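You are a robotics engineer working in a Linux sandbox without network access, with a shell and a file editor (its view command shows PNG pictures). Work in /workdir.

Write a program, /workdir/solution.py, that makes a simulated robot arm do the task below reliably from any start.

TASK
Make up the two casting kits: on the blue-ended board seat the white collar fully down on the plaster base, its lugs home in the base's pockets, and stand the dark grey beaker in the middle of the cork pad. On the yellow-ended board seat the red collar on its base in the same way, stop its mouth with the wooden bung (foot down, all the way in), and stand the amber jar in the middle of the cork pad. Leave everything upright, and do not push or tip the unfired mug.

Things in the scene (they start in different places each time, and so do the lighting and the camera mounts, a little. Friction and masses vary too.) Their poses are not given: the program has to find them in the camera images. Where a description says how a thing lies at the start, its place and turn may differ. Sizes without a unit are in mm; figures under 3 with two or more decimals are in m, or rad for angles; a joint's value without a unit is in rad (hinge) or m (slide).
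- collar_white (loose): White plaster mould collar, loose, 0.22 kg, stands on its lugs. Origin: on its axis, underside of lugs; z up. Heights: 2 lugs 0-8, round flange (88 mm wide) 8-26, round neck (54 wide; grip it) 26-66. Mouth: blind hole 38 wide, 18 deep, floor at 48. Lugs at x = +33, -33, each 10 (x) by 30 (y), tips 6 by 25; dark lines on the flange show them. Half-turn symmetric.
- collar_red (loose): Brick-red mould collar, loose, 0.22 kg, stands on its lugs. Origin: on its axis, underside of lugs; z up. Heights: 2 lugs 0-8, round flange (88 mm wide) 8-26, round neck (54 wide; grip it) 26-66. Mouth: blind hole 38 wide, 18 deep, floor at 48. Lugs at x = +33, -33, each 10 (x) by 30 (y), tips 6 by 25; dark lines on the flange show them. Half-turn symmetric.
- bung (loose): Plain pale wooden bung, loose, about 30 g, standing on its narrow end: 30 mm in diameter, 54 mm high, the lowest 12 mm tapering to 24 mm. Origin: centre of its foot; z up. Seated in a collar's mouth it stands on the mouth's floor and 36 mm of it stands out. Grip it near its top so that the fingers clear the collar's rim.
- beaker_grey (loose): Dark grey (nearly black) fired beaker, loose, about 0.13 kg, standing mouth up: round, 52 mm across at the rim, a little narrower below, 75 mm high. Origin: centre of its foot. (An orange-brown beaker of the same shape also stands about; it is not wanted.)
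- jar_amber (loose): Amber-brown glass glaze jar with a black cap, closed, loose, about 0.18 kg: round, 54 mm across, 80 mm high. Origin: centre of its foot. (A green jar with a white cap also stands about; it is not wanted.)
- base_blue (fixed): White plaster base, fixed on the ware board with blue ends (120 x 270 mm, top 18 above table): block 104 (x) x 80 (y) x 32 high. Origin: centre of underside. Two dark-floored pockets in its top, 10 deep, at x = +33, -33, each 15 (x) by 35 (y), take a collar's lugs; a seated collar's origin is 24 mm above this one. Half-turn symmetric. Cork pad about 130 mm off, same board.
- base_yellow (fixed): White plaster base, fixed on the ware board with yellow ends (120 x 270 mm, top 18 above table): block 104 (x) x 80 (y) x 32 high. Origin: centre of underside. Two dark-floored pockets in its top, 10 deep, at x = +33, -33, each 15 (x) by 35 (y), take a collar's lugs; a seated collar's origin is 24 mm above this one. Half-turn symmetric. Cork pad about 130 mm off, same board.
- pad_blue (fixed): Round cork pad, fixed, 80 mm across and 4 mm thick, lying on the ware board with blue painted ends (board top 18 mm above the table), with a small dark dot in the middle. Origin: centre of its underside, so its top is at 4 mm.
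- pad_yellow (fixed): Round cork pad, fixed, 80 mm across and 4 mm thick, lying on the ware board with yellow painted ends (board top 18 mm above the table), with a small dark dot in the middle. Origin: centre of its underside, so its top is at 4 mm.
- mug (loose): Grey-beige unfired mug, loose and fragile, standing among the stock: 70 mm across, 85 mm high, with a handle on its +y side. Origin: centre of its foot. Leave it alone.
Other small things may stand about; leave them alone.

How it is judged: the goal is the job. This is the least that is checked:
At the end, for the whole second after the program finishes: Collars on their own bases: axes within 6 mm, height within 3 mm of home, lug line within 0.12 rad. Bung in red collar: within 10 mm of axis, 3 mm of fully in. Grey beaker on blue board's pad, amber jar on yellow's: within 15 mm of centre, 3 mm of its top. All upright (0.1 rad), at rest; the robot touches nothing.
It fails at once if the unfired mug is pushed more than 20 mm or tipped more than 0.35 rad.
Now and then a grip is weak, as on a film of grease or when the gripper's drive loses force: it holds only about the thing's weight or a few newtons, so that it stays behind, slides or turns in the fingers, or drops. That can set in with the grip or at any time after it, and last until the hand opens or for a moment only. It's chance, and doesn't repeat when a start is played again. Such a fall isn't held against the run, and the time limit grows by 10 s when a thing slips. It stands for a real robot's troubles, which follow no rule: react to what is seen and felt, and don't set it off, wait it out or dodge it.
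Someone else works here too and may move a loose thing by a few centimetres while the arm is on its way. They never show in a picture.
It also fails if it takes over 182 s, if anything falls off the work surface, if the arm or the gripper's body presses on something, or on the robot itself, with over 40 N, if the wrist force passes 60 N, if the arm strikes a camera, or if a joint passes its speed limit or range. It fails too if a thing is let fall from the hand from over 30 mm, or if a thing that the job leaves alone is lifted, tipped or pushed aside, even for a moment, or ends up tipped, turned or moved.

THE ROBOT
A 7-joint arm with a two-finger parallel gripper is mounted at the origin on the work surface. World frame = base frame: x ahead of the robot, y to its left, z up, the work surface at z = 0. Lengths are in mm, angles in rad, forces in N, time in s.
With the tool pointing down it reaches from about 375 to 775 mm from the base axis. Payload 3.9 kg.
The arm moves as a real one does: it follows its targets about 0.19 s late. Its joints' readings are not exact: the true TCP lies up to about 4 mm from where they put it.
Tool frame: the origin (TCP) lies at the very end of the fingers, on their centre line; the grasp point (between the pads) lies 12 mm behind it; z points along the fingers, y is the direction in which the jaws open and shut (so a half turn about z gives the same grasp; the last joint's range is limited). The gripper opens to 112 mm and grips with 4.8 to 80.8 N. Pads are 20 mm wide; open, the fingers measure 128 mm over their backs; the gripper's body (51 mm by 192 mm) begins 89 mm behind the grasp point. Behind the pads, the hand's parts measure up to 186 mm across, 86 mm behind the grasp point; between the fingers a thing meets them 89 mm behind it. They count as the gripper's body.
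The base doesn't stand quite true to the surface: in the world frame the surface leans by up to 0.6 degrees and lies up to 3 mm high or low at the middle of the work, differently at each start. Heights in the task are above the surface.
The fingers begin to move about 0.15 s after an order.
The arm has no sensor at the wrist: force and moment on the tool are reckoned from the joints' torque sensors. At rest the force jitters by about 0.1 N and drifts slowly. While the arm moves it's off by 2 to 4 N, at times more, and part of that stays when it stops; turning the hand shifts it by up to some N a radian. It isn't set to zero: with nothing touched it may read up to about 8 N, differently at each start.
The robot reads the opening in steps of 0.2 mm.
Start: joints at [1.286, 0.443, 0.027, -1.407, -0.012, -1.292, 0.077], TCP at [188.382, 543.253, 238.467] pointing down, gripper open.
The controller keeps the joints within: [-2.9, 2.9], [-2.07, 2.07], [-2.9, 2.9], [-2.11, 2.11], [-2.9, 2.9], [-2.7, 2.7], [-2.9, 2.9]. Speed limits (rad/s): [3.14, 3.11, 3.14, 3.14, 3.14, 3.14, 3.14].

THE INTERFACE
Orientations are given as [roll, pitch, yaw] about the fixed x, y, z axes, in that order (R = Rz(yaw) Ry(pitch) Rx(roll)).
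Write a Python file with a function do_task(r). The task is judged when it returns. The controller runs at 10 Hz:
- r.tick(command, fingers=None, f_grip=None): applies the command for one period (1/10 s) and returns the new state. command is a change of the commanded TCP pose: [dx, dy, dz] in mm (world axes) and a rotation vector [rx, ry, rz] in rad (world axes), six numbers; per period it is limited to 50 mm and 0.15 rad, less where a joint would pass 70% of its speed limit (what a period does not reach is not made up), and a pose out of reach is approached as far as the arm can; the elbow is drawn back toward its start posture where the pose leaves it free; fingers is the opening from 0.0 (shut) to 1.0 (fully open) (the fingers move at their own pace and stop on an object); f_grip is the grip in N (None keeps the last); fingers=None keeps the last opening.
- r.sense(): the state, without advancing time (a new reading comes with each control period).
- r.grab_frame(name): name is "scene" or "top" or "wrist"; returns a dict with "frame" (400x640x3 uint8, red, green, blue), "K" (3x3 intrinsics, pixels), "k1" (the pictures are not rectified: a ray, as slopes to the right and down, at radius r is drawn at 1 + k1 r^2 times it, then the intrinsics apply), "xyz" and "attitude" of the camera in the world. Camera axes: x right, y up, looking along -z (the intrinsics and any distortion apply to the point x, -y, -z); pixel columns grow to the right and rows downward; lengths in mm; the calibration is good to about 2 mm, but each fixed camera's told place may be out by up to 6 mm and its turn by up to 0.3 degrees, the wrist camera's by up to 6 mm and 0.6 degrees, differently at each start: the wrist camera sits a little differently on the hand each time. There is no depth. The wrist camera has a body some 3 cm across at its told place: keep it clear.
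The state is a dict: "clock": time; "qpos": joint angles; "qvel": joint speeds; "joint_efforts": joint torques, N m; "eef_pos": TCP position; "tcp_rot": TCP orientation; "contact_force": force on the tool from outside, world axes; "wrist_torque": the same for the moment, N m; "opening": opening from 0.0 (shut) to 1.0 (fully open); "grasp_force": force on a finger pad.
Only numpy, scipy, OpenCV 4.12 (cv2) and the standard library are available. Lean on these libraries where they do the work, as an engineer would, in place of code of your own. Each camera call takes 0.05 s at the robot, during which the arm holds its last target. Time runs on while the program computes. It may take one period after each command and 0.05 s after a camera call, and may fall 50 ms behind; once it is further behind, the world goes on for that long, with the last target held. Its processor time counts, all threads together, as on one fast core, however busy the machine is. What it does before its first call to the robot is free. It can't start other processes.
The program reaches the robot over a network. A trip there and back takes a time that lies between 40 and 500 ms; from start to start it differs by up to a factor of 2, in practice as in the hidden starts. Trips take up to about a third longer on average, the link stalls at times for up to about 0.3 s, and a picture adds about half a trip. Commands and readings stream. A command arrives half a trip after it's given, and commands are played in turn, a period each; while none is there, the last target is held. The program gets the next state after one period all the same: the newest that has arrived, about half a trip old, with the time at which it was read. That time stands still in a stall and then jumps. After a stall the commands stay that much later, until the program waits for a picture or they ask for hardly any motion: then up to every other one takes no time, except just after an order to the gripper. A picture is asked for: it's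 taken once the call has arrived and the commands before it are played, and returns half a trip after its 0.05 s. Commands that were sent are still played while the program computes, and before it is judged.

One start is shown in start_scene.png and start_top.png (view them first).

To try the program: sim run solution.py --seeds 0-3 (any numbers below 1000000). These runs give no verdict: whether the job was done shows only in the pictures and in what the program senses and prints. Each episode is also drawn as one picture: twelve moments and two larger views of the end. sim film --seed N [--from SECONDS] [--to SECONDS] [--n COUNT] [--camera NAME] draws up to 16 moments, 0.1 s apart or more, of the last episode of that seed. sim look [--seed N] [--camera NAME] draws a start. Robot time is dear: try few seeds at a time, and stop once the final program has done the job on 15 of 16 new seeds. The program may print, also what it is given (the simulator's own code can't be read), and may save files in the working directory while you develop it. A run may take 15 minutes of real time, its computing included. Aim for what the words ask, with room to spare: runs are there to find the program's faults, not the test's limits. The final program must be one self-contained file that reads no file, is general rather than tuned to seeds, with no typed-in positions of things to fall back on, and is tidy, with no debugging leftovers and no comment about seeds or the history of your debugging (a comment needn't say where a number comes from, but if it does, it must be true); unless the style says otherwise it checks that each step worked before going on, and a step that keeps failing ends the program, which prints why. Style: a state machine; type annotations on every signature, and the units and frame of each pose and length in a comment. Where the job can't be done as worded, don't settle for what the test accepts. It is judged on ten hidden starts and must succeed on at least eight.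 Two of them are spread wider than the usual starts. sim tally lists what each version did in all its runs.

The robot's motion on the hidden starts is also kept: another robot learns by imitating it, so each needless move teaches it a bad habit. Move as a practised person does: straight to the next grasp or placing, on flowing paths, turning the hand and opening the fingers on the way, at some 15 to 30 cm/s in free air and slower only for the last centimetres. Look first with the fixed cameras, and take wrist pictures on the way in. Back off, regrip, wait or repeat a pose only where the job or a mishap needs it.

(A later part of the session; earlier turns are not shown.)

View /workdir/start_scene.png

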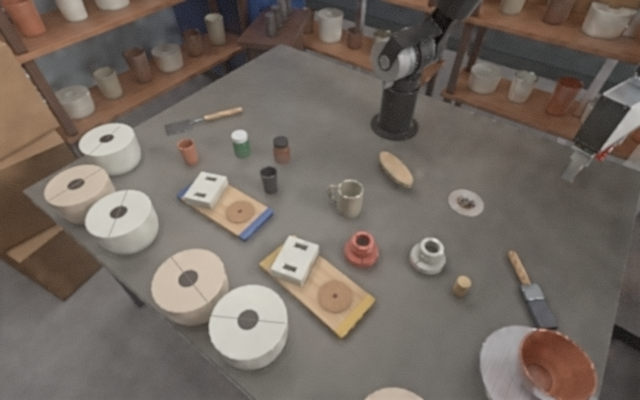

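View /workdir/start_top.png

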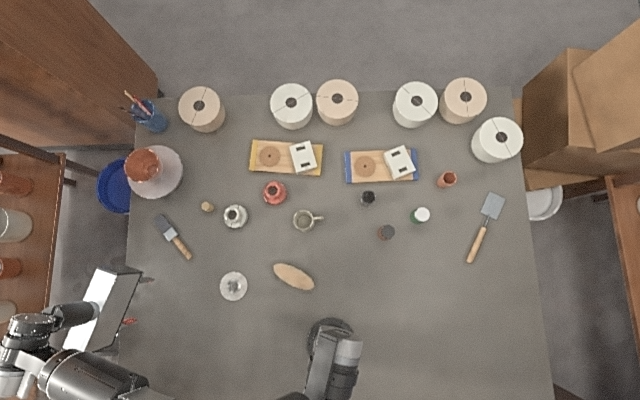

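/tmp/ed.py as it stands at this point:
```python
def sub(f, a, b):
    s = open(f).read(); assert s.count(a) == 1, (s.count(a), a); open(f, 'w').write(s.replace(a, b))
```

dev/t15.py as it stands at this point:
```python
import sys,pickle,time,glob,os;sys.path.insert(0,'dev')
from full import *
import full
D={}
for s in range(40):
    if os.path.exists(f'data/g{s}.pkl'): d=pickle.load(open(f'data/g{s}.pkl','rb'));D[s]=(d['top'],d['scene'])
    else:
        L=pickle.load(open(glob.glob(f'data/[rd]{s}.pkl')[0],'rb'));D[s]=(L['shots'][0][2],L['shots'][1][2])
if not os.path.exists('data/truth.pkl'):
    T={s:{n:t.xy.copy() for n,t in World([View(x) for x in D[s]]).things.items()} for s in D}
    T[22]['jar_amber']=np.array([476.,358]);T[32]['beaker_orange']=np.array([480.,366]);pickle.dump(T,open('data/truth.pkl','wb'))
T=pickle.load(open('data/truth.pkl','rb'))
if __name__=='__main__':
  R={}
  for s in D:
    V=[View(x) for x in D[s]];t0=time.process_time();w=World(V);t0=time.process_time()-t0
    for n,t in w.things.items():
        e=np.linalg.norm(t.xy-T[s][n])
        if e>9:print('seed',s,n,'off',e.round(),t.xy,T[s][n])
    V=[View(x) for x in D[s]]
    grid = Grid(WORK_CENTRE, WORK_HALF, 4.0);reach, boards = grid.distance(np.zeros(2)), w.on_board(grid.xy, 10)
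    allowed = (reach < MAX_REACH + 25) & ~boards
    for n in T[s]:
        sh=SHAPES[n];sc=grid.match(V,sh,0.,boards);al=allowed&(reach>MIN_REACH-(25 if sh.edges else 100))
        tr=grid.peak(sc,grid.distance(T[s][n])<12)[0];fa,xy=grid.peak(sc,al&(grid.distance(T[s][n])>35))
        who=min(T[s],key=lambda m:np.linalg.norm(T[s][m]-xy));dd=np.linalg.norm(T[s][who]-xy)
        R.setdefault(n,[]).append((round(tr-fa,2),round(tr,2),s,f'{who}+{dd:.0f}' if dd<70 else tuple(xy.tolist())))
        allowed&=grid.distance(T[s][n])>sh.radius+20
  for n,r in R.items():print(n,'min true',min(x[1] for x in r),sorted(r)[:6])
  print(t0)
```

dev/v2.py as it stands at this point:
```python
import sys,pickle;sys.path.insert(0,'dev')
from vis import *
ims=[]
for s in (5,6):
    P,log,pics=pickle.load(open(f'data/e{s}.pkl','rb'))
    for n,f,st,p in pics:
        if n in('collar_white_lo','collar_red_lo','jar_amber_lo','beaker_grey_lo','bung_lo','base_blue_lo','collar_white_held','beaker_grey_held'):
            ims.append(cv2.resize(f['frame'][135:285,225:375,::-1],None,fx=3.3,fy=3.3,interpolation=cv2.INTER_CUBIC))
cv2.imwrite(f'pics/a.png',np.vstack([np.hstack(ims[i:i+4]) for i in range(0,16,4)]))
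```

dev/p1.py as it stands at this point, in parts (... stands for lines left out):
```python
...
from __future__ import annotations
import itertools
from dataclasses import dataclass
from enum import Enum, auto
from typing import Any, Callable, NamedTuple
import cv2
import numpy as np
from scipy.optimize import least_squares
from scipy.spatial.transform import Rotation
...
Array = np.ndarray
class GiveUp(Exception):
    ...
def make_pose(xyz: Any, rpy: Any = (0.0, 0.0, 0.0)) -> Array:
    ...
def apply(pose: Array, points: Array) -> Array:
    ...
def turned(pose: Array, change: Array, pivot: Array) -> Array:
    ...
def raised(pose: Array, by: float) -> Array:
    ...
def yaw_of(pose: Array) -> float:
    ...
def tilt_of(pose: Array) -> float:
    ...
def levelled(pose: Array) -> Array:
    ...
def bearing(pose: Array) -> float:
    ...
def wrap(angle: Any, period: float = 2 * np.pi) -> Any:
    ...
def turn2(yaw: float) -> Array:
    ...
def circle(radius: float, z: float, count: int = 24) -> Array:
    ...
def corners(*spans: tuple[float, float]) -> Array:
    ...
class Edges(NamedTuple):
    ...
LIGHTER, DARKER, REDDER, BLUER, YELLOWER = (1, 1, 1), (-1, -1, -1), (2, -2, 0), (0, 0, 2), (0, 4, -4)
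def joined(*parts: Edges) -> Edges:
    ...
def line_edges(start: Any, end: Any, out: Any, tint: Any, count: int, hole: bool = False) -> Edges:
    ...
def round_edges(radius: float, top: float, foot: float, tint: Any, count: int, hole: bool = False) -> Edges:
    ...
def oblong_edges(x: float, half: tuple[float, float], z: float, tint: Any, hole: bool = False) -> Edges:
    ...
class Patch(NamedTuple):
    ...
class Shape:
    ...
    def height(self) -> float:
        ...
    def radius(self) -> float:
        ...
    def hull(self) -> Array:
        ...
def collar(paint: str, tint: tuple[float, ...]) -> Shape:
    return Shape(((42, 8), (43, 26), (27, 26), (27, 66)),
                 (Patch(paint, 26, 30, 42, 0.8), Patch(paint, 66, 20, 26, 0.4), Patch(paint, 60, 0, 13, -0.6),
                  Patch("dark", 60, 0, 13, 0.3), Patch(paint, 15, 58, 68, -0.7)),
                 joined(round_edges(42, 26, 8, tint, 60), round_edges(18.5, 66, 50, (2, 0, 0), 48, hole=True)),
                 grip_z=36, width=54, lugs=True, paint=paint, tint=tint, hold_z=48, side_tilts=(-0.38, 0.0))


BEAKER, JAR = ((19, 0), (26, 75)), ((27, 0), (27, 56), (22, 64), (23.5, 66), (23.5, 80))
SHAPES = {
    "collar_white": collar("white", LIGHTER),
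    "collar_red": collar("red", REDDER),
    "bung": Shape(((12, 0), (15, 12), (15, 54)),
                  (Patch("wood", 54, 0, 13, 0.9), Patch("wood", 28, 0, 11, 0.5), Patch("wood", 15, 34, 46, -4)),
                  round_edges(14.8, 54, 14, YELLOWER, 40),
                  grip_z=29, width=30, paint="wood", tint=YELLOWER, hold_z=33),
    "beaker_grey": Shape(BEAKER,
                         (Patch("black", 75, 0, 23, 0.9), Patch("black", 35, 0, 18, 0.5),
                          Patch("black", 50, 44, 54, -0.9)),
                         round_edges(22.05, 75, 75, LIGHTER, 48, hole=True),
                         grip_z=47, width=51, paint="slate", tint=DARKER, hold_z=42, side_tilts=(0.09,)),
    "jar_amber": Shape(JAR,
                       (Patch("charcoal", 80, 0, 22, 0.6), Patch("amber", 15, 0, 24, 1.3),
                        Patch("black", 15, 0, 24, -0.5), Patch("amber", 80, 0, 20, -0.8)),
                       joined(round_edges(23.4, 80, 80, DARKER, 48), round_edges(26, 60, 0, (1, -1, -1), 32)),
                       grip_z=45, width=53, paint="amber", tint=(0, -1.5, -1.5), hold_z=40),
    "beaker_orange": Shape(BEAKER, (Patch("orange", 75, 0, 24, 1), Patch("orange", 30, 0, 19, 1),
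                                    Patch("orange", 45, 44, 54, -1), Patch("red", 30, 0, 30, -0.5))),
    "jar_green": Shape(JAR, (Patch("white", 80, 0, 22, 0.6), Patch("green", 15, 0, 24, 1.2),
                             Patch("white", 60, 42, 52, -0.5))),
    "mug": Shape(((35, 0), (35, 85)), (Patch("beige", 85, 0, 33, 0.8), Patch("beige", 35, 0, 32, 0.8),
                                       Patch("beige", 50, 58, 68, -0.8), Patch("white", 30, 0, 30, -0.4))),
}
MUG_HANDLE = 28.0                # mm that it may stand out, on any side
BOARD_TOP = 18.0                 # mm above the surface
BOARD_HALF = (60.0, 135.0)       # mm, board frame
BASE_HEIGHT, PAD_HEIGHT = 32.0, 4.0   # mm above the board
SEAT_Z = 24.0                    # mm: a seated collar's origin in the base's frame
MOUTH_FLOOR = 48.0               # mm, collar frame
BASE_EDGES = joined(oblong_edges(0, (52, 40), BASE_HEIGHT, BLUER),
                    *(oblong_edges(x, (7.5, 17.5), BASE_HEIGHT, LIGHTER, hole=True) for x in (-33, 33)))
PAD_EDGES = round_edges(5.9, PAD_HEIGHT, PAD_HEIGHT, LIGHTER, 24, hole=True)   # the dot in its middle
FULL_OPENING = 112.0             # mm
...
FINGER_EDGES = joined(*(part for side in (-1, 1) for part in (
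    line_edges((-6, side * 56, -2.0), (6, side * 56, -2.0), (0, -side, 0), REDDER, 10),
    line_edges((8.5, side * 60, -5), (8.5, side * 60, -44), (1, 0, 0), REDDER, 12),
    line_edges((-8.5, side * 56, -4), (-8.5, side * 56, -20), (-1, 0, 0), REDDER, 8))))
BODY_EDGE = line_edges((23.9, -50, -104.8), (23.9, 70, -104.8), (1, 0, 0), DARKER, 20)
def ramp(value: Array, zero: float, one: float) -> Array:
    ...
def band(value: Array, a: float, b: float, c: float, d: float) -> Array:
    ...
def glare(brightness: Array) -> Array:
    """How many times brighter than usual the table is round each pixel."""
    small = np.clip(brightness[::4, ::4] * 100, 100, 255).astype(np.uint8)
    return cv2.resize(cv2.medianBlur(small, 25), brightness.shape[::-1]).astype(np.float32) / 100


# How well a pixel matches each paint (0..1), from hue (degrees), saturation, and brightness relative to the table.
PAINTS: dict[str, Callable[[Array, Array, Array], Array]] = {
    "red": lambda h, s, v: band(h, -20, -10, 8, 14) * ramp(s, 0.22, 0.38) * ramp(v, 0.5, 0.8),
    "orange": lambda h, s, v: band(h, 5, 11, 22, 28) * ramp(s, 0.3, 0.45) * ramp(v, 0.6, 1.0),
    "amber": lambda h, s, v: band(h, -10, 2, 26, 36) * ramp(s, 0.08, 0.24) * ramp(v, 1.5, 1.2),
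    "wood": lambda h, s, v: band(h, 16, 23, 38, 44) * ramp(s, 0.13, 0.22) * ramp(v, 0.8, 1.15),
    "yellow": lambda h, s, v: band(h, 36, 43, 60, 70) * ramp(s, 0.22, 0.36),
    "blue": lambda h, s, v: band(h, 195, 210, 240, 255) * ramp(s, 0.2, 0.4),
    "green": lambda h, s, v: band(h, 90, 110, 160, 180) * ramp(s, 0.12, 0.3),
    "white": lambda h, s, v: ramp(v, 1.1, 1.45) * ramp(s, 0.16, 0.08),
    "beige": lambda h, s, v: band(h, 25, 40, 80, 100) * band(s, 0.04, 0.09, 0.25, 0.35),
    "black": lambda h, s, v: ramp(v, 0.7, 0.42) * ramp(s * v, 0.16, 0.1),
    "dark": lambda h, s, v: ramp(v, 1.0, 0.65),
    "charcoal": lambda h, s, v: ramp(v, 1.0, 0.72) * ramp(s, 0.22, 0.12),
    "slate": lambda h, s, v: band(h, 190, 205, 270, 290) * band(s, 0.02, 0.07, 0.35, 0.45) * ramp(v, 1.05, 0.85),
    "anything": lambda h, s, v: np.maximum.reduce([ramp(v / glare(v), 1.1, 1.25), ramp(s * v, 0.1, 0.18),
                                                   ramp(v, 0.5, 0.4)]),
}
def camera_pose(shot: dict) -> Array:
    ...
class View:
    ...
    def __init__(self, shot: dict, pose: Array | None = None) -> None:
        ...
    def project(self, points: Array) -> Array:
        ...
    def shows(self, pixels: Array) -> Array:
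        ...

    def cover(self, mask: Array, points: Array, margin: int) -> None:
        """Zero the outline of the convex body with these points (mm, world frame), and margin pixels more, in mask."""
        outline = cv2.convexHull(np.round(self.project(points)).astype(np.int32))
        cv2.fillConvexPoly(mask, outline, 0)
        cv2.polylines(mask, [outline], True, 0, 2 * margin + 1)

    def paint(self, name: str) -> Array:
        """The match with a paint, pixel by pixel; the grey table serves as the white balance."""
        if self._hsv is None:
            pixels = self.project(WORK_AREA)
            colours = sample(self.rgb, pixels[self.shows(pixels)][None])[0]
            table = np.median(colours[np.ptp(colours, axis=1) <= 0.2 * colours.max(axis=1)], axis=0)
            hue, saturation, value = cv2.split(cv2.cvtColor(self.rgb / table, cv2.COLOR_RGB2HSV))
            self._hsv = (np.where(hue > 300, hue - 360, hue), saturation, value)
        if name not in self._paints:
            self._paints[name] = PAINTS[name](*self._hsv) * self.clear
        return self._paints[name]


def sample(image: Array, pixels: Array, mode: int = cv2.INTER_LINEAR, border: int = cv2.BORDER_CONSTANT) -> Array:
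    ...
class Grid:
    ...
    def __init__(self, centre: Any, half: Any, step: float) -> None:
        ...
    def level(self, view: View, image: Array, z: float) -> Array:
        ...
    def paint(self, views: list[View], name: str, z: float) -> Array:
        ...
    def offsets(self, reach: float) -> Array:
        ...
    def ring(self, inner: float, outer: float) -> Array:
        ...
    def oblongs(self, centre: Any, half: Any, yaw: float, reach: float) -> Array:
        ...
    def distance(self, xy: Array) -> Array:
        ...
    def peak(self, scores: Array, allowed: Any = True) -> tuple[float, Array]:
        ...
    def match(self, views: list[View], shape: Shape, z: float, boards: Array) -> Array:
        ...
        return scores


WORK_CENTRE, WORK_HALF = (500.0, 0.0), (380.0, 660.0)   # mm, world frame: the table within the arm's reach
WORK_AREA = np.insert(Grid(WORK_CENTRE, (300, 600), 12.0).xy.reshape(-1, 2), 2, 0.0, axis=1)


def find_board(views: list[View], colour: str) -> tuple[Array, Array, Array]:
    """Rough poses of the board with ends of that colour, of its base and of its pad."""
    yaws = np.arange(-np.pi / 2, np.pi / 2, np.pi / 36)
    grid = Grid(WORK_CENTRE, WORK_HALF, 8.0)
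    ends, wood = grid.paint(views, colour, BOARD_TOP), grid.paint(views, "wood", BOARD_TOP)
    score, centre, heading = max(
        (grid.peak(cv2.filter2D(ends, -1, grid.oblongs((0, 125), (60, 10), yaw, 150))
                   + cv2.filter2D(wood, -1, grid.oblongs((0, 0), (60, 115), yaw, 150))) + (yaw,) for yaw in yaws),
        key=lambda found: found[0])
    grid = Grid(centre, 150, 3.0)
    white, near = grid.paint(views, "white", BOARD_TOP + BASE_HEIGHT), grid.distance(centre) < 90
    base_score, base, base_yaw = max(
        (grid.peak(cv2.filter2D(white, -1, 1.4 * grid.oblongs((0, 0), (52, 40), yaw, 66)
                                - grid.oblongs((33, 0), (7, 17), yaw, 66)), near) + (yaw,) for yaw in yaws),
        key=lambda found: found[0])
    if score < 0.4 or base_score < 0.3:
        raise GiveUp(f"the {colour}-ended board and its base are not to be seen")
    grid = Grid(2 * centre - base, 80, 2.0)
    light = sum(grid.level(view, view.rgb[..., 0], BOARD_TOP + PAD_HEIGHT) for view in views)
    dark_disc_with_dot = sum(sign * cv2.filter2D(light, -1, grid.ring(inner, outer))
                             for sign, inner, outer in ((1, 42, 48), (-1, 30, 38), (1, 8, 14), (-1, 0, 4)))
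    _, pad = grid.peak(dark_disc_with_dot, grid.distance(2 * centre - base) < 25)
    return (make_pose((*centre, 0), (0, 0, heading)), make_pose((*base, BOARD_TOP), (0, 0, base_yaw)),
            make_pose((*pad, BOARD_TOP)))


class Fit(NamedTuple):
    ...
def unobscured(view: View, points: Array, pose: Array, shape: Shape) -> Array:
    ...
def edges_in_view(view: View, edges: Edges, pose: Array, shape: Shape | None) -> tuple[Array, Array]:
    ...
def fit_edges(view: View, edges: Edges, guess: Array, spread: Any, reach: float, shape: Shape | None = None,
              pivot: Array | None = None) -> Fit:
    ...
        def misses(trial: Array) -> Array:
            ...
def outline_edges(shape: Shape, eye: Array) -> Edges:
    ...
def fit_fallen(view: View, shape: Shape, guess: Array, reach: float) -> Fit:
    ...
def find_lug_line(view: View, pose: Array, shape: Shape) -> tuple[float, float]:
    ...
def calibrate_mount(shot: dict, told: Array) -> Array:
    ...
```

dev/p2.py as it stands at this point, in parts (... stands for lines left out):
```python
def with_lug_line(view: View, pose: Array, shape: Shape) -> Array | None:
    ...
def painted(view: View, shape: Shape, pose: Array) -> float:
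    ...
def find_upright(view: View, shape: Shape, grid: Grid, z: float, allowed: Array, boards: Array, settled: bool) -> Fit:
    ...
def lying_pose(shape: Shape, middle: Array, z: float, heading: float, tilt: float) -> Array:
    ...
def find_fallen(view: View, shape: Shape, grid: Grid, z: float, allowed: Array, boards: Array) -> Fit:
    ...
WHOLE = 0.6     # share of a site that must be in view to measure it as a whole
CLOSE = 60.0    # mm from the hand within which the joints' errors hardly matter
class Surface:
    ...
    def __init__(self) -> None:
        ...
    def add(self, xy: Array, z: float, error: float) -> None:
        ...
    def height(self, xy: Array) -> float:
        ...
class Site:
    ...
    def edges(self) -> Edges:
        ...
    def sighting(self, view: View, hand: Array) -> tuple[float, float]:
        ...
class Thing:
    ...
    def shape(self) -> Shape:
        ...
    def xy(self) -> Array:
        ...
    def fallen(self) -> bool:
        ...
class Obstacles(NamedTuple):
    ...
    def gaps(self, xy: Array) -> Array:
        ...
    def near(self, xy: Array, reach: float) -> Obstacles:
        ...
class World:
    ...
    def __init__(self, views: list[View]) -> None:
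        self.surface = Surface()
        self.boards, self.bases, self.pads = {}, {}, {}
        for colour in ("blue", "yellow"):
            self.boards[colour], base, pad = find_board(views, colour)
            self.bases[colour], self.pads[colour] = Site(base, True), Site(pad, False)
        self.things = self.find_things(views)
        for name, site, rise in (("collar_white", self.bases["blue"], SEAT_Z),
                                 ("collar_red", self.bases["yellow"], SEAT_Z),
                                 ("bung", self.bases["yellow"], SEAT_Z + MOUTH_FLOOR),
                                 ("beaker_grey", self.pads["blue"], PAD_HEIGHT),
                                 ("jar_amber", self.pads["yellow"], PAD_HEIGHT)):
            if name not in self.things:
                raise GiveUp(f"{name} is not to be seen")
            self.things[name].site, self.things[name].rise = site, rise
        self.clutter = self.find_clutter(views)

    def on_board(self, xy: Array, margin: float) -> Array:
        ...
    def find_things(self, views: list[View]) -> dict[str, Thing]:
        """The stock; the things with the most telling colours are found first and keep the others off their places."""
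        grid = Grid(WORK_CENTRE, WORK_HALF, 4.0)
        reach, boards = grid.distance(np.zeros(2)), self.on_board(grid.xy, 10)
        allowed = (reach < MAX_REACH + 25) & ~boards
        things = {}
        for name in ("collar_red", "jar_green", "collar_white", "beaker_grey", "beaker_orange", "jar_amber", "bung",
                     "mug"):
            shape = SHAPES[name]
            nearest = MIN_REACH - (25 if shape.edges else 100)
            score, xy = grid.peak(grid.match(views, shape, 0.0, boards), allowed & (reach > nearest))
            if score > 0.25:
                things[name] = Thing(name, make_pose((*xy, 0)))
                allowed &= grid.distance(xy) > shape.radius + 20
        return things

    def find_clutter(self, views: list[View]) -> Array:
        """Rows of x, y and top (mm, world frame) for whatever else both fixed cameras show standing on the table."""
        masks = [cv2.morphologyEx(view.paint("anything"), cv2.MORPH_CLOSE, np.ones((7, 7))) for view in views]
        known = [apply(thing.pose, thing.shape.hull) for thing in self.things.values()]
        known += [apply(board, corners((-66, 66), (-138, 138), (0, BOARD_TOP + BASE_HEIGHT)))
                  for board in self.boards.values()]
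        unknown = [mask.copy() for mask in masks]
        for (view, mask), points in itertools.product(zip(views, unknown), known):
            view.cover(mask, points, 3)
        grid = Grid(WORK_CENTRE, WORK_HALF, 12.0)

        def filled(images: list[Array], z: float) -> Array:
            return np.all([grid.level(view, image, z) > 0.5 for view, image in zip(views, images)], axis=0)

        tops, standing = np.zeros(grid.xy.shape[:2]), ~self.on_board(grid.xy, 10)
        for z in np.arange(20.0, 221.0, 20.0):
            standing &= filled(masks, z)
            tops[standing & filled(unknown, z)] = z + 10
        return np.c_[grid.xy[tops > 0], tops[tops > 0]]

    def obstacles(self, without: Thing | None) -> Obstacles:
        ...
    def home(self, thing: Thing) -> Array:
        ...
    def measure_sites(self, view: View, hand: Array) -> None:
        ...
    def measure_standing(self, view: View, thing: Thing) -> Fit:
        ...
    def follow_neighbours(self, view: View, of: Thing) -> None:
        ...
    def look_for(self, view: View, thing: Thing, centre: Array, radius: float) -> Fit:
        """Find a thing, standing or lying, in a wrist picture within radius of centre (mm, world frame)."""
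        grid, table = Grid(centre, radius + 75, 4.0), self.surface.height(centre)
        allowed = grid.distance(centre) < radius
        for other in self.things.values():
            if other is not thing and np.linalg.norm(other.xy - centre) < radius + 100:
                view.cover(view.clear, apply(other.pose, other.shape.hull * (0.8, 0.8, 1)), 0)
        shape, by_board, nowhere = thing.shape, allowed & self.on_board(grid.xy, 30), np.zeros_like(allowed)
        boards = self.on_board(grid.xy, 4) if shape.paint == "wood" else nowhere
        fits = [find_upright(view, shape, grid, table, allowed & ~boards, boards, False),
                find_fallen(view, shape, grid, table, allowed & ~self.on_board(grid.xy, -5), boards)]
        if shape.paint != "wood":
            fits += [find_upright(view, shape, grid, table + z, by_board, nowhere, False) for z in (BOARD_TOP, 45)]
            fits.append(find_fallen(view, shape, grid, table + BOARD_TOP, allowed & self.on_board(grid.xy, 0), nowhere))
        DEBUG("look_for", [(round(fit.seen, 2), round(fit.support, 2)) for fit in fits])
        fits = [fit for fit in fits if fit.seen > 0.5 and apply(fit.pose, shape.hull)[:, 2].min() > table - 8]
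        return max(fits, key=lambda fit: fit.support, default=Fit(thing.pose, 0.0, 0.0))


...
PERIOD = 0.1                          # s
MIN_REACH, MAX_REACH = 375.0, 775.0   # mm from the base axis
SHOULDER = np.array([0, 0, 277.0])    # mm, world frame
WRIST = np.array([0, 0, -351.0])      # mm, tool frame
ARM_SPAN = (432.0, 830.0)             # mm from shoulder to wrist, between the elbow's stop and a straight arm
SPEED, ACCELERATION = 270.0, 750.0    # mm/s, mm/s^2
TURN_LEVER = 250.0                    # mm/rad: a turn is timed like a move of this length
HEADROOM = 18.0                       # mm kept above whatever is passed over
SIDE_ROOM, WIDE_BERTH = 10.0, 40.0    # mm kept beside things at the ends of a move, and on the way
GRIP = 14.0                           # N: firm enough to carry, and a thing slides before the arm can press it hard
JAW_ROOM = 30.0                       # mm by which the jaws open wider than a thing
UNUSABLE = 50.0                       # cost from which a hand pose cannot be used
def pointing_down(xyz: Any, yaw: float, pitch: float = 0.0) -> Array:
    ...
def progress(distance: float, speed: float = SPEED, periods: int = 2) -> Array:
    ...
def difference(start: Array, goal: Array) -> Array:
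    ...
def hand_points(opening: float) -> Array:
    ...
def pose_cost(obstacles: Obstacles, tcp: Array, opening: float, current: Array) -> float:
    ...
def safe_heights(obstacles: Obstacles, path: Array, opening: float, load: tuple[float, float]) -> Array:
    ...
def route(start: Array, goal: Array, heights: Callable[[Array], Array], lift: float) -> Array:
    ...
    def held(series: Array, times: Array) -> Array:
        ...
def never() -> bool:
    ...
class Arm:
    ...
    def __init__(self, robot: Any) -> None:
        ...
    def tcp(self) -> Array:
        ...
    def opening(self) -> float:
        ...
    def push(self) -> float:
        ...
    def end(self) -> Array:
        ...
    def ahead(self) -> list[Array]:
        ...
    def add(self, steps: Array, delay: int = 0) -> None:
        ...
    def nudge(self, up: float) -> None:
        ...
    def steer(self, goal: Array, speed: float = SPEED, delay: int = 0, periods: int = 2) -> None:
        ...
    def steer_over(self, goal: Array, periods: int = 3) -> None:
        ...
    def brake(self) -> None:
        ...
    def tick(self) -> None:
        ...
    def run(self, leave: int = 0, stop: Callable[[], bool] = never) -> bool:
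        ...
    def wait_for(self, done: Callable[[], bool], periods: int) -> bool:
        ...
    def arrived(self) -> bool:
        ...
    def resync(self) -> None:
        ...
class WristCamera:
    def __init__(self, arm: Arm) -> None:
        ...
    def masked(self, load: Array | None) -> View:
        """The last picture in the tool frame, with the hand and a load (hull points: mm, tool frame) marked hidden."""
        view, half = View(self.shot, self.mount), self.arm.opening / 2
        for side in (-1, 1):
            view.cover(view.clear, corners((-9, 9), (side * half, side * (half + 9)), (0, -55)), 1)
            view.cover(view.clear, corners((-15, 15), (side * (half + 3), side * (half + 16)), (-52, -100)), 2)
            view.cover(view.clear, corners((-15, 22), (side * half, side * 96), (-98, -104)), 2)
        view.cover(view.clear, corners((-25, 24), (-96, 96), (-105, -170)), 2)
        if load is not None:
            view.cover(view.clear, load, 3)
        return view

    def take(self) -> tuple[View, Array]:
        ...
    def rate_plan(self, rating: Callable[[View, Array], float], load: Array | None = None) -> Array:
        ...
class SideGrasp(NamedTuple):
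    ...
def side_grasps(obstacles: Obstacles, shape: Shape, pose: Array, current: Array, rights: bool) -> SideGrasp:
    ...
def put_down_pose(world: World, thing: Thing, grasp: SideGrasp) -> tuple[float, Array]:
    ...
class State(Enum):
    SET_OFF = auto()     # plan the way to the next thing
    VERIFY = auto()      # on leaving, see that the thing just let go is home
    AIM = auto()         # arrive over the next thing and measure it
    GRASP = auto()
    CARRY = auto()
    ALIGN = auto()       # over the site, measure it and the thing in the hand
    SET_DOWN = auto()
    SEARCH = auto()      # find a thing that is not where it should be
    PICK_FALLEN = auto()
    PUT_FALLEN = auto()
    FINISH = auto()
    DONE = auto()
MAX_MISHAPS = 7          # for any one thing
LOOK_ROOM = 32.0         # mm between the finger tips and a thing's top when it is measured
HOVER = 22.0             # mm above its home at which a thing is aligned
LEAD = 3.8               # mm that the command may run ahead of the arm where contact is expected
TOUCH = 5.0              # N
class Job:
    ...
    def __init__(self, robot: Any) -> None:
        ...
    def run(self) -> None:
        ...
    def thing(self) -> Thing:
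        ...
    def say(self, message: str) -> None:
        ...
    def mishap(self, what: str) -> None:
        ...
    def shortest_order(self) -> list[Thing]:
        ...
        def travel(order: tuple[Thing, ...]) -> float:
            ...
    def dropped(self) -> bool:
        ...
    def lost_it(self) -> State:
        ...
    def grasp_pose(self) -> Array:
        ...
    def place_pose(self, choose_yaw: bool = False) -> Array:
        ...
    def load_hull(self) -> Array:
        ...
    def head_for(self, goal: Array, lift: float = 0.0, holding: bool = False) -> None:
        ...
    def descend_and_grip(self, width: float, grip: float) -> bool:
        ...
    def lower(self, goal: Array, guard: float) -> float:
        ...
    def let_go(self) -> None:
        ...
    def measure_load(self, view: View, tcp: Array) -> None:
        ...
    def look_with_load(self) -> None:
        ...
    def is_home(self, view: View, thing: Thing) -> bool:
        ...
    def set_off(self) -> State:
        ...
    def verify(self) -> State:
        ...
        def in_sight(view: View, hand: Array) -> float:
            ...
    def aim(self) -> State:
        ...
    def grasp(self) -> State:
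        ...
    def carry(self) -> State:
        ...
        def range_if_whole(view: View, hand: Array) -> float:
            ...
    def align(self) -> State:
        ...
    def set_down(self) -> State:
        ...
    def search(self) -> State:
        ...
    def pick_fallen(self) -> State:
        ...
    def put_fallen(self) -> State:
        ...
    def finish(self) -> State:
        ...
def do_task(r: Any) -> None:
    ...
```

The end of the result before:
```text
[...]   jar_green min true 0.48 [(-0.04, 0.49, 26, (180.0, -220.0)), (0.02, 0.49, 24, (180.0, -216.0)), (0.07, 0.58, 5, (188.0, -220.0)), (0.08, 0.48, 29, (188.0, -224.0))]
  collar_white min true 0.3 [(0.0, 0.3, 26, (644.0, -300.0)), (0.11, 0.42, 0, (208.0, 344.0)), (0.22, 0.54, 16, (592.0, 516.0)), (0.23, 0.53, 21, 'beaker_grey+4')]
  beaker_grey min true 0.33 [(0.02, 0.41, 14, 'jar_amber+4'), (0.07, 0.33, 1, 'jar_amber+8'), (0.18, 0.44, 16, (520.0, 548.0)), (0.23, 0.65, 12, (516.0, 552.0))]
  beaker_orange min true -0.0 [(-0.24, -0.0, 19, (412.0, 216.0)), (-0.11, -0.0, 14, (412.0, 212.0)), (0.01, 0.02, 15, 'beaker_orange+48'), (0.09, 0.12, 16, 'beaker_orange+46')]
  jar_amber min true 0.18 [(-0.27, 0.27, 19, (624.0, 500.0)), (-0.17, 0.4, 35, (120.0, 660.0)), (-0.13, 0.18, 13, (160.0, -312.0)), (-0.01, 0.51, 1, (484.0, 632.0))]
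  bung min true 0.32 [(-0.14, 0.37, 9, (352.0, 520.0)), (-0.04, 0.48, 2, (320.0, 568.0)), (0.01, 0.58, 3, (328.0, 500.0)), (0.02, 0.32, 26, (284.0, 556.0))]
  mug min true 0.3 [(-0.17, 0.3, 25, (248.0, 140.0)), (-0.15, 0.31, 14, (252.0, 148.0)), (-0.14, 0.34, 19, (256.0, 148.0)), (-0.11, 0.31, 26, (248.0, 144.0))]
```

```bash
cd /workdir && cat > dev/t17.py <<'EOF'
from t15 import *
import dataclasses as dc
P=Patch
PAINTS['terra']=lambda h,s,v: band(h,-6,4,22,28)*ramp(s,.3,.45)*ramp(v,.35,.6)
PAINTS['terra2']=lambda h,s,v: band(h,0,7,22,28)*ramp(s,.3,.45)*ramp(v,.35,.6)
VAR={'bung':[SHAPES['bung'].patches,
 (P("wood",54,0,13,.9),P("wood",28,0,11,.5),P("wood",15,22,40,-5)),
 (P("wood",54,0,13,.9),P("wood",28,0,11,.5),P("wood",10,24,50,-7)),
 (P("wood",54,0,13,1.1),P("wood",35,0,11,.3),P("wood",10,24,50,-7)),
 (P("wood",54,0,13,1.1),P("wood",35,0,11,.3),P("wood",10,24,50,-7),P("wood",54,20,28,-2)),
 (P("wood",54,0,13,.9),P("wood",28,0,11,.5),P("wood",10,30,60,-9)),
 (P("wood",54,0,11,1.0),P("wood",28,0,9,.5),P("wood",10,26,54,-9)),
 ],
 'beaker_orange':[SHAPES['beaker_orange'].patches,
 (P("terra",75,0,24,1),P("terra",30,0,19,1),P("terra",45,44,54,-1)),
 (P("terra2",75,0,24,1),P("terra2",30,0,19,1),P("terra2",45,44,54,-1)),
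 (P("terra",75,0,24,1),P("terra",30,0,19,.6),P("terra",120,30,54,-2)),
 (P("terra",75,0,24,1),P("terra",30,0,19,1),P("terra",45,44,54,-1),P("terra",130,30,60,-2),P("white",50,30,50,-1)),
 ]}
R={}
for s in D:
    w=World([View(x) for x in D[s]]);V=[View(x) for x in D[s]]
    grid = Grid(WORK_CENTRE, WORK_HALF, 4.0);reach, boards = grid.distance(np.zeros(2)), w.on_board(grid.xy, 10)
    allowed = (reach < MAX_REACH + 25) & ~boards
    for n in T[s]:
        sh=SHAPES[n];al=allowed&(reach>MIN_REACH-(25 if sh.edges else 100))
        for k,pt in enumerate(VAR.get(n,[])):
            sc=grid.match(V,dc.replace(sh,patches=pt),0.,boards)
            tr,at=grid.peak(sc,grid.distance(T[s][n])<12);fa,xy=grid.peak(sc,al&(grid.distance(T[s][n])>45))
            who=min(T[s],key=lambda m:np.linalg.norm(T[s][m]-xy));dd=np.linalg.norm(T[s][who]-xy)
            R.setdefault((n,k),[]).append((round(tr-fa,2),round(tr,2),s,f'{who}+{dd:.0f}' if dd<70 else tuple(xy.tolist())))
        allowed&=grid.distance(T[s][n])>sh.radius+20
        for v in V:
            for m in (v.clear,*v._paints.values()): v.cover(m,apply(make_pose((*T[s][n],0)),sh.hull),0)
for n,r in R.items():print(' ',n,'min true',min(x[1] for x in r),sorted(r)[:5])
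EOF
python3 dev/t17.py
```

```text
  ('beaker_orange', 0) min true 0.37 [(-0.2, 0.46, 32, (508.0, 616.0)), (0.03, 0.72, 25, (524.0, 604.0)), (0.04, 0.67, 13, (524.0, 604.0)), (0.05, 0.51, 33, (524.0, 604.0)), (0.06, 0.78, 11, (524.0, 604.0))]
  ('beaker_orange', 1) min true 0.65 [(-0.33, 0.86, 19, (412.0, 216.0)), (-0.25, 0.65, 14, (408.0, 216.0)), (0.19, 0.69, 15, (524.0, 604.0)), (0.24, 0.96, 0, (524.0, 604.0)), (0.29, 0.97, 25, (524.0, 604.0))]
  ('beaker_orange', 2) min true 0.65 [(-0.33, 0.86, 19, (412.0, 216.0)), (-0.25, 0.65, 14, (408.0, 216.0)), (0.19, 0.69, 15, (524.0, 604.0)), (0.24, 0.96, 0, (524.0, 604.0)), (0.29, 0.97, 25, (524.0, 604.0))]
  ('beaker_orange', 3) min true 0.48 [(-0.29, 0.66, 19, (408.0, 212.0)), (-0.24, 0.48, 14, (408.0, 212.0)), (0.15, 0.53, 15, (524.0, 604.0)), (0.26, 0.76, 25, (524.0, 604.0)), (0.28, 0.83, 0, (524.0, 604.0))]
  ('beaker_orange', 4) min true 0.62 [(-0.37, 0.82, 19, (412.0, 216.0)), (-0.28, 0.62, 14, (408.0, 216.0)), (0.18, 0.68, 15, (524.0, 604.0)), (0.25, 0.96, 0, (524.0, 604.0)), (0.33, 0.97, 25, (524.0, 604.0))]
  ('bung', 0) min true 0.62 [(0.04, 0.63, 26, (728.0, -16.0)), (0.05, 0.78, 9, (352.0, 520.0)), (0.13, 0.76, 34, (568.0, 160.0)), (0.14, 0.67, 11, (272.0, 476.0)), (0.14, 0.79, 36, (336.0, 508.0))]
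  ('bung', 1) min true 0.62 [(0.04, 0.63, 26, (728.0, -16.0)), (0.11, 0.75, 34, (568.0, 160.0)), (0.16, 0.67, 11, (748.0, 172.0)), (0.17, 0.83, 29, (664.0, -80.0)), (0.18, 0.62, 39, (580.0, 268.0))]
  ('bung', 2) min true 0.62 [(0.04, 0.63, 26, (728.0, -16.0)), (0.12, 0.75, 34, (568.0, 160.0)), (0.16, 0.67, 11, (748.0, 172.0)), (0.17, 0.83, 29, (664.0, -80.0)), (0.18, 0.62, 39, (580.0, 268.0))]
  ('bung', 3) min true 0.56 [(-0.1, 0.56, 26, (600.0, 220.0)), (0.04, 0.59, 11, (748.0, 172.0)), (0.05, 0.73, 34, (568.0, 160.0)), (0.1, 0.72, 2, (564.0, -96.0)), (0.1, 0.77, 29, (664.0, -80.0))]
  ('bung', 4) min true 0.56 [(-0.1, 0.56, 26, (600.0, 220.0)), (0.04, 0.59, 11, (748.0, 172.0)), (0.05, 0.73, 34, (568.0, 160.0)), (0.1, 0.72, 2, (564.0, -96.0)), (0.1, 0.77, 29, (664.0, -80.0))]
  ('bung', 5) min true 0.62 [(0.04, 0.63, 26, (728.0, -16.0)), (0.11, 0.78, 9, (352.0, 520.0)), (0.13, 0.76, 34, (568.0, 160.0)), (0.16, 0.67, 11, (748.0, 172.0)), (0.17, 0.83, 29, (664.0, -80.0))]
  ('bung', 6) min true 0.72 [(0.08, 0.72, 26, (728.0, -16.0)), (0.19, 0.89, 34, (568.0, 156.0)), (0.21, 0.78, 11, (748.0, 172.0)), (0.24, 0.73, 39, (580.0, 268.0)), (0.25, 0.89, 2, (564.0, -96.0))]
```

```bash
cd /workdir && cat > dev/t18.py <<'EOF'
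from t15 import *
rows=[]
for s in map(int,sys.argv[1:]):
    V=[View(x) for x in D[s]];g=Grid(WORK_CENTRE,WORK_HALF,1.4);row=[]
    for v in V:
        im=g.level(v,v.rgb,45.)[...,::-1].astype('u1')[::-1,::-1].copy();px=lambda p:(int((660-p[1])/1.4),int((880-p[0])/1.4))
        for n,xy in T[s].items(): cv2.circle(im,px(xy),2,(0,255,255));cv2.putText(im,n[0]+n[-4:],np.add(px(xy),(15,-15)).tolist(),0,.45,(0,255,255))
        cv2.putText(im,str(s),(5,90),0,.7,(0,0,255),2);row.append(im[60:460])
    rows.append(np.hstack(row))
cv2.imwrite('pics/a.png',np.vstack(rows))
EOF
python3 dev/t18.py 14 19 26 11
```

View /workdir/pics/a.png

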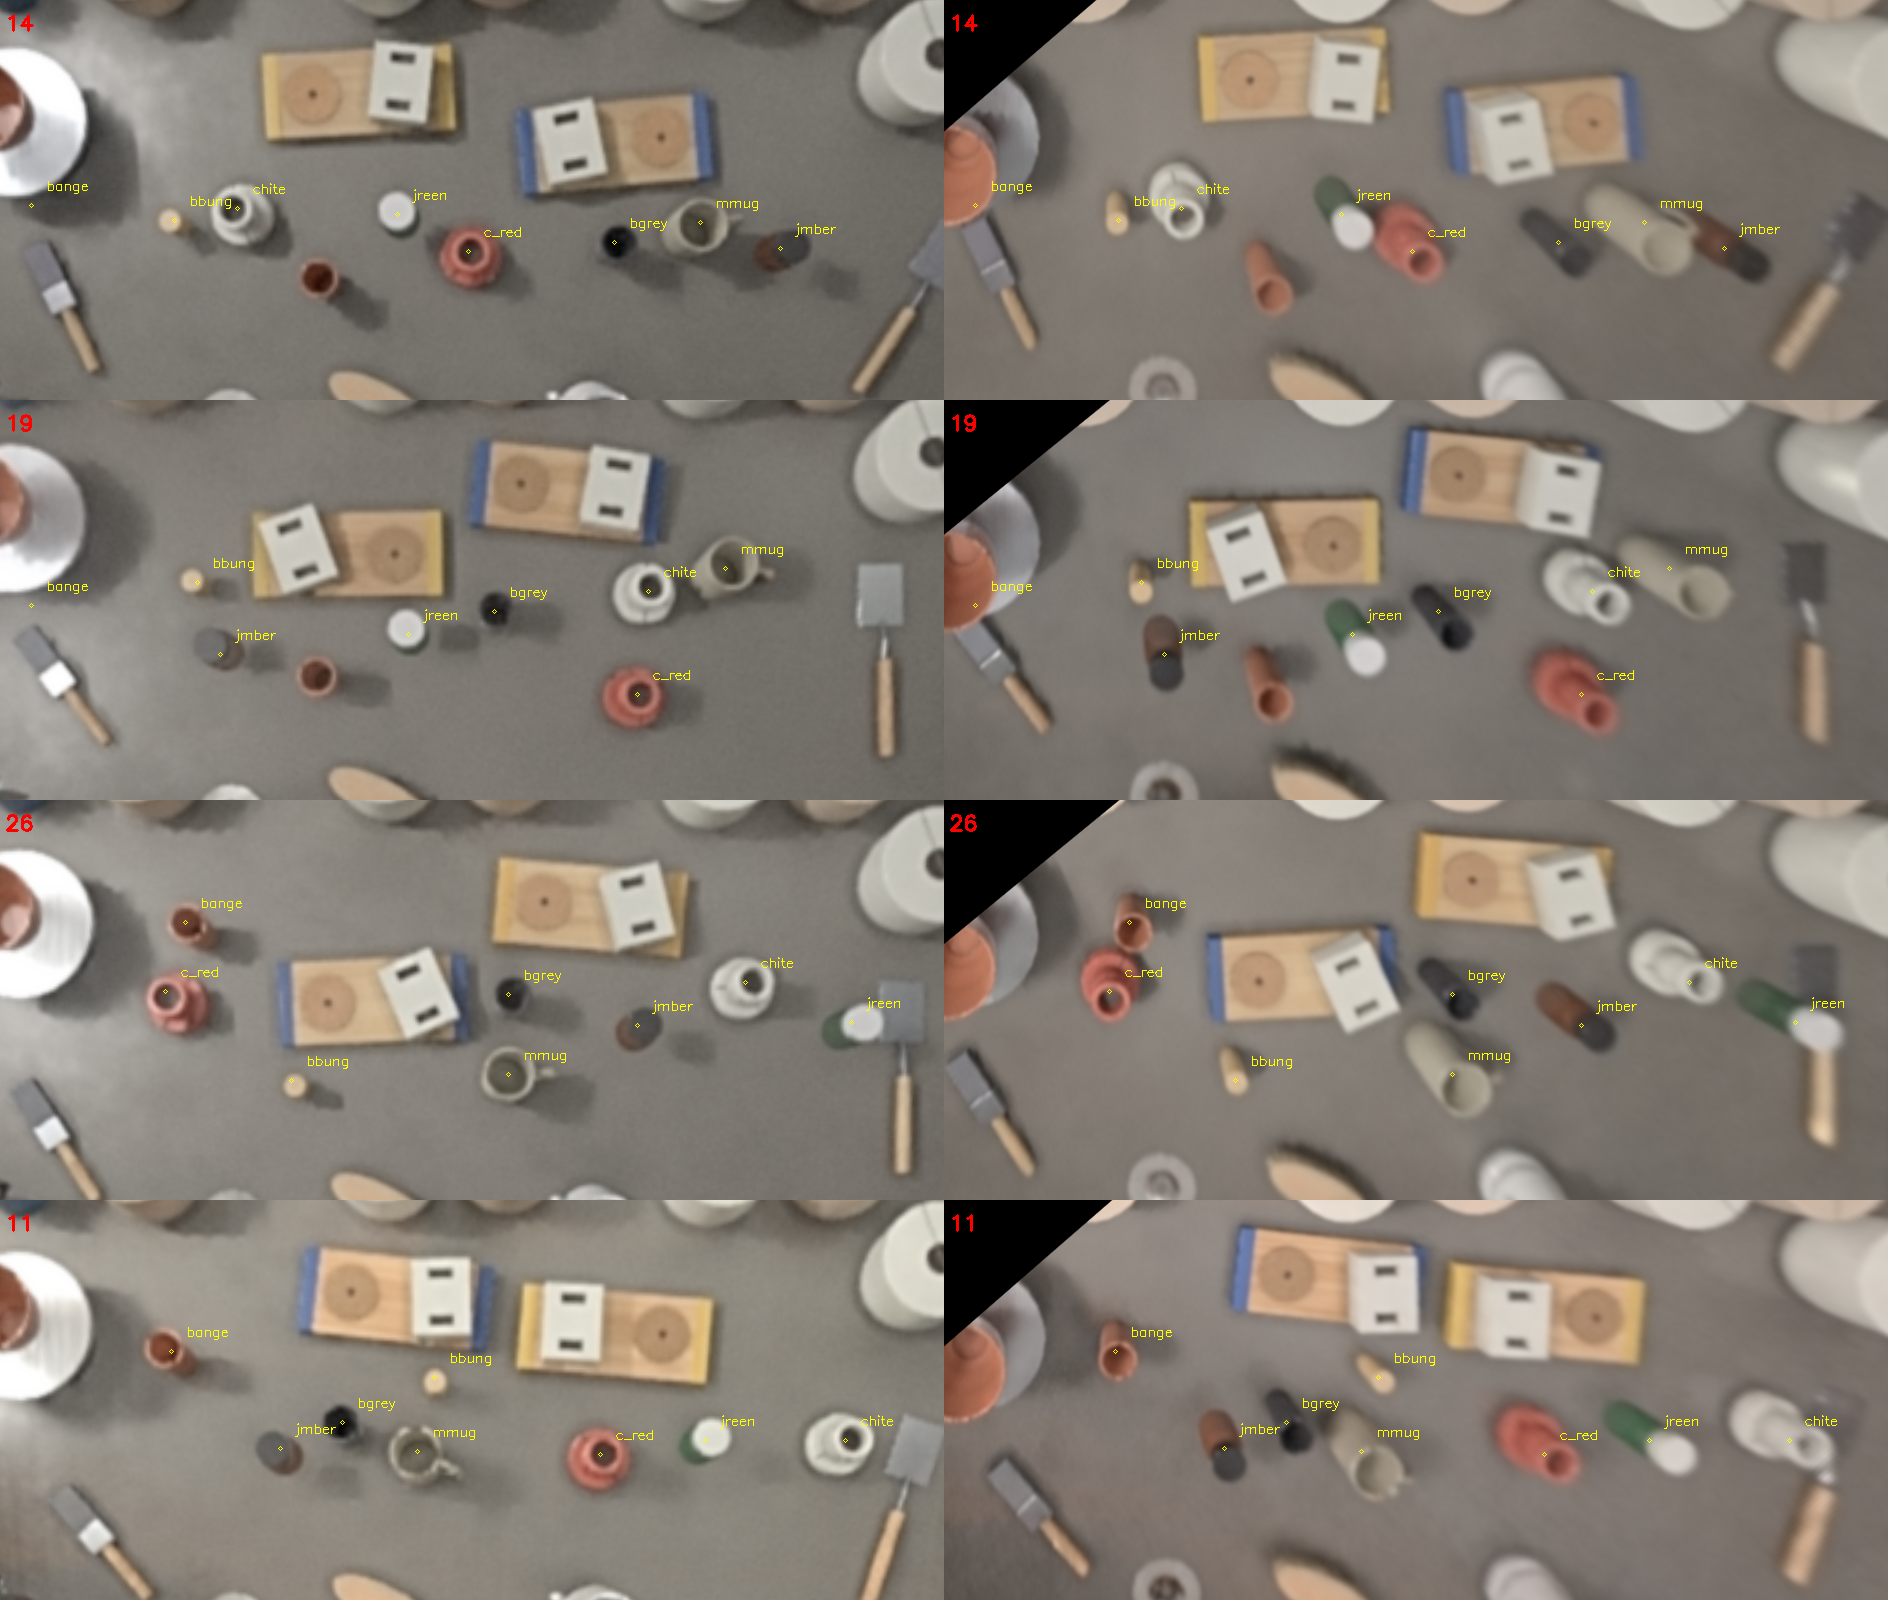

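```bash
cd /workdir && cat > /tmp/e3.py <<'EOF'
import sys; sys.path.insert(0,'/tmp')
from ed import sub
p1,p2='dev/p1.py','dev/p2.py'
sub(p1,'''(Patch("wood", 54, 0, 13, 0.9), Patch("wood", 28, 0, 11, 0.5), Patch("wood", 15, 34, 46, -4)),''','''(Patch("wood", 54, 0, 11, 1.0), Patch("wood", 28, 0, 9, 0.5), Patch("wood", 10, 26, 54, -9)),''')
sub(p1,'''Patch("orange", 45, 44, 54, -1), Patch("red", 30, 0, 30, -0.5))),''','''Patch("orange", 45, 44, 54, -1))),''')
sub(p1,'''band(h, 5, 11, 22, 28) * ramp(s, 0.3, 0.45) * ramp(v, 0.6, 1.0),''','''band(h, -6, 4, 22, 28) * ramp(s, 0.3, 0.45) * ramp(v, 0.35, 0.6),''')
sub(p1,'''    def paint(self, name: str) -> Array:
        """The match''','''    def hide(self, points: Array, margin: int = 0) -> None:
        """Disregard from now on what the convex body with these points (mm, world frame) covers."""
        for mask in (self.clear, *self._paints.values()):
            self.cover(mask, points, margin)

    def paint(self, name: str) -> Array:
        """The match''')
sub(p1,'''def find_board(''','''def register(top: View, scene: View) -> None:
    """Shift the two fixed cameras, the oblique one most, so that they agree on where the boards lie."""
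    grid, slack = Grid(WORK_CENTRE, WORK_HALF, 3.0), 8
    first, second = (sum(grid.paint([view], name, BOARD_TOP) for name in ("wood", "blue", "yellow")).astype(np.float32)
                     for view in (top, scene))
    agreement = cv2.matchTemplate(second, first[slack:-slack, slack:-slack], cv2.TM_CCORR)
    shift = (np.array(np.unravel_index(agreement.argmax(), agreement.shape)) - slack) * grid.step
    top.pose[:2, 3] += 0.25 * shift
    scene.pose[:2, 3] -= 0.75 * shift


def find_board(''')
sub(p2,'''        self.surface = Surface()
''','''        register(*views)
        self.surface = Surface()
        occupied = [cv2.morphologyEx(view.paint("anything"), cv2.MORPH_CLOSE, np.ones((7, 7))) for view in views]
''')
sub(p2,"self.find_clutter(views)","self.find_clutter(views, occupied)")
sub(p2,'''    def find_clutter(self, views: list[View]) -> Array:
        """Rows of x, y and top (mm, world frame) for whatever else both fixed cameras show standing on the table."""
        masks = [cv2.morphologyEx(view.paint("anything"), cv2.MORPH_CLOSE, np.ones((7, 7))) for view in views]
''','''    def find_clutter(self, views: list[View], occupied: list[Array]) -> Array:
        """Rows of x, y and top (mm, world frame) for whatever else stands on the table.

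        occupied: for each view, the pixels that do not show bare table.
        """
''')
sub(p2,"unknown = [mask.copy() for mask in masks]","unknown = [mask.copy() for mask in occupied]")
sub(p2,"filled(masks, z)","filled(occupied, z)")
sub(p2,'''                allowed &= grid.distance(xy) > shape.radius + 20
''','''                allowed &= grid.distance(xy) > shape.radius + 20
                for view in views:
                    view.hide(apply(things[name].pose, shape.hull))
''')
sub(p2,'''"""The stock; the things with the most telling colours are found first and keep the others off their places."""''','''"""The stock; the things with the most telling colours are found first and then left out of the pictures."""''')
sub(p2,"view.cover(view.clear, apply(other.pose, other.shape.hull * (0.8, 0.8, 1)), 0)","view.hide(apply(other.pose, other.shape.hull * (0.8, 0.8, 1)))")
s=open(p2).read().replace("view.cover(view.clear, ","view.hide(");open(p2,'w').write(s)
EOF
python3 /tmp/e3.py; cat dev/p1.py dev/p2.py dev/tail.py > dev/full.py
cat > dev/t19.py <<'EOF'
from t15 import *
T[14]['beaker_orange']=np.array([408.,216]);T[19]['beaker_orange']=np.array([412.,216]);pickle.dump(T,open('data/truth.pkl','wb'))
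R={};E0=[];E1=[];S=[]
for s in D:
    V=[View(x) for x in D[s]];t0=time.process_time();w=World(V);t0=time.process_time()-t0
    for n,t in w.things.items():
        e=np.linalg.norm(t.xy-T[s][n])
        if e>12:print('seed',s,n,'off',e.round(),t.xy,T[s][n])
    for f in glob.glob(f'data/[rd]{s}.pkl')[:1]:
        seen=set()
        for i,a in pickle.load(open(f,'rb'))['notes']:
            if a[0]=='aim' and a[1] not in seen and a[1]!='collar_white':
                seen.add(a[1]);E0.append(np.linalg.norm(T[s][a[1]]-a[3][:2]));E1.append(np.linalg.norm(w.things[a[1]].xy-a[3][:2]))
    V=[View(x) for x in D[s]];register(*V);S.append(V[1].pose[:2,3]-D[s][1]['xyz'][:2])
    grid = Grid(WORK_CENTRE, WORK_HALF, 4.0);reach, boards = grid.distance(np.zeros(2)), w.on_board(grid.xy, 10)
    allowed = (reach < MAX_REACH + 25) & ~boards
    for n in T[s]:
        sh=SHAPES[n];sc=grid.match(V,sh,0.,boards);al=allowed&(reach>MIN_REACH-(25 if sh.edges else 100))
        tr,at=grid.peak(sc,grid.distance(T[s][n])<14);fa,xy=grid.peak(sc,al&(grid.distance(T[s][n])>45))
        who=min(T[s],key=lambda m:np.linalg.norm(T[s][m]-xy));dd=np.linalg.norm(T[s][who]-xy)
        R.setdefault(n,[]).append((round(tr-fa,2),round(tr,2),s,f'{who}+{dd:.0f}' if dd<70 else tuple(xy.tolist())))
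        allowed&=grid.distance(T[s][n])>sh.radius+20
        for v in V:v.hide(apply(make_pose((*at,0)),sh.hull))
for n,r in R.items():print(n,'min true',min(x[1] for x in r),sorted(r)[:4])
print(t0,np.percentile(E0,[50,90,100]),np.percentile(E1,[50,90,100]),np.mean(S,0),np.std(S,0),np.abs(S).max(0))
EOF
python3 dev/t19.py
```

```text
seed 16 beaker_orange off 13.0 [ 460. -152.] [ 464. -140.]
collar_red min true 0.57 [(0.27, 0.57, 20, 'beaker_grey+0'), (0.31, 0.61, 18, 'beaker_grey+9'), (0.34, 0.64, 3, 'beaker_grey+11'), (0.35, 0.65, 15, 'jar_amber+9')]
jar_green min true 0.6 [(0.11, 0.62, 14, (184.0, -212.0)), (0.19, 0.6, 22, (792.0, 112.0)), (0.2, 0.62, 6, 'collar_white+46'), (0.2, 0.73, 5, (188.0, -220.0))]
collar_white min true 0.91 [(0.37, 0.94, 34, (208.0, 336.0)), (0.41, 1.06, 20, (204.0, 332.0)), (0.42, 0.91, 15, (612.0, 512.0)), (0.46, 1.1, 13, (212.0, 344.0))]
beaker_grey min true 0.76 [(0.15, 0.82, 14, 'jar_amber+6'), (0.27, 0.82, 1, 'jar_amber+4'), (0.31, 0.8, 15, 'jar_amber+0'), (0.36, 0.87, 16, (528.0, 536.0))]
beaker_orange min true 0.7 [(0.15, 0.7, 15, (524.0, 604.0)), (0.2, 0.78, 34, (524.0, 604.0)), (0.22, 0.97, 25, (524.0, 604.0)), (0.35, 1.03, 10, (524.0, 604.0))]
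jar_amber min true 0.78 [(0.2, 0.95, 22, (324.0, -572.0)), (0.22, 1.25, 8, (488.0, 628.0)), (0.31, 1.32, 28, (484.0, 636.0)), (0.32, 0.92, 19, (356.0, -596.0))]
bung min true 0.76 [(0.09, 0.96, 2, (564.0, -104.0)), (0.26, 0.76, 39, (580.0, 268.0)), (0.32, 0.9, 11, (684.0, -232.0)), (0.35, 1.01, 26, (720.0, -24.0))]
mug min true 0.63 [(0.02, 0.63, 25, (252.0, 144.0)), (0.08, 0.69, 19, (264.0, 156.0)), (0.1, 0.72, 14, (256.0, 148.0)), (0.13, 0.75, 15, (256.0, 148.0))]
0.49994706800000444 [ 5.28  8.31 32.55] [ 5.28  9.66 36.18] [-1.8  -1.01] [4.62 4.21] [11.25 11.25]
```

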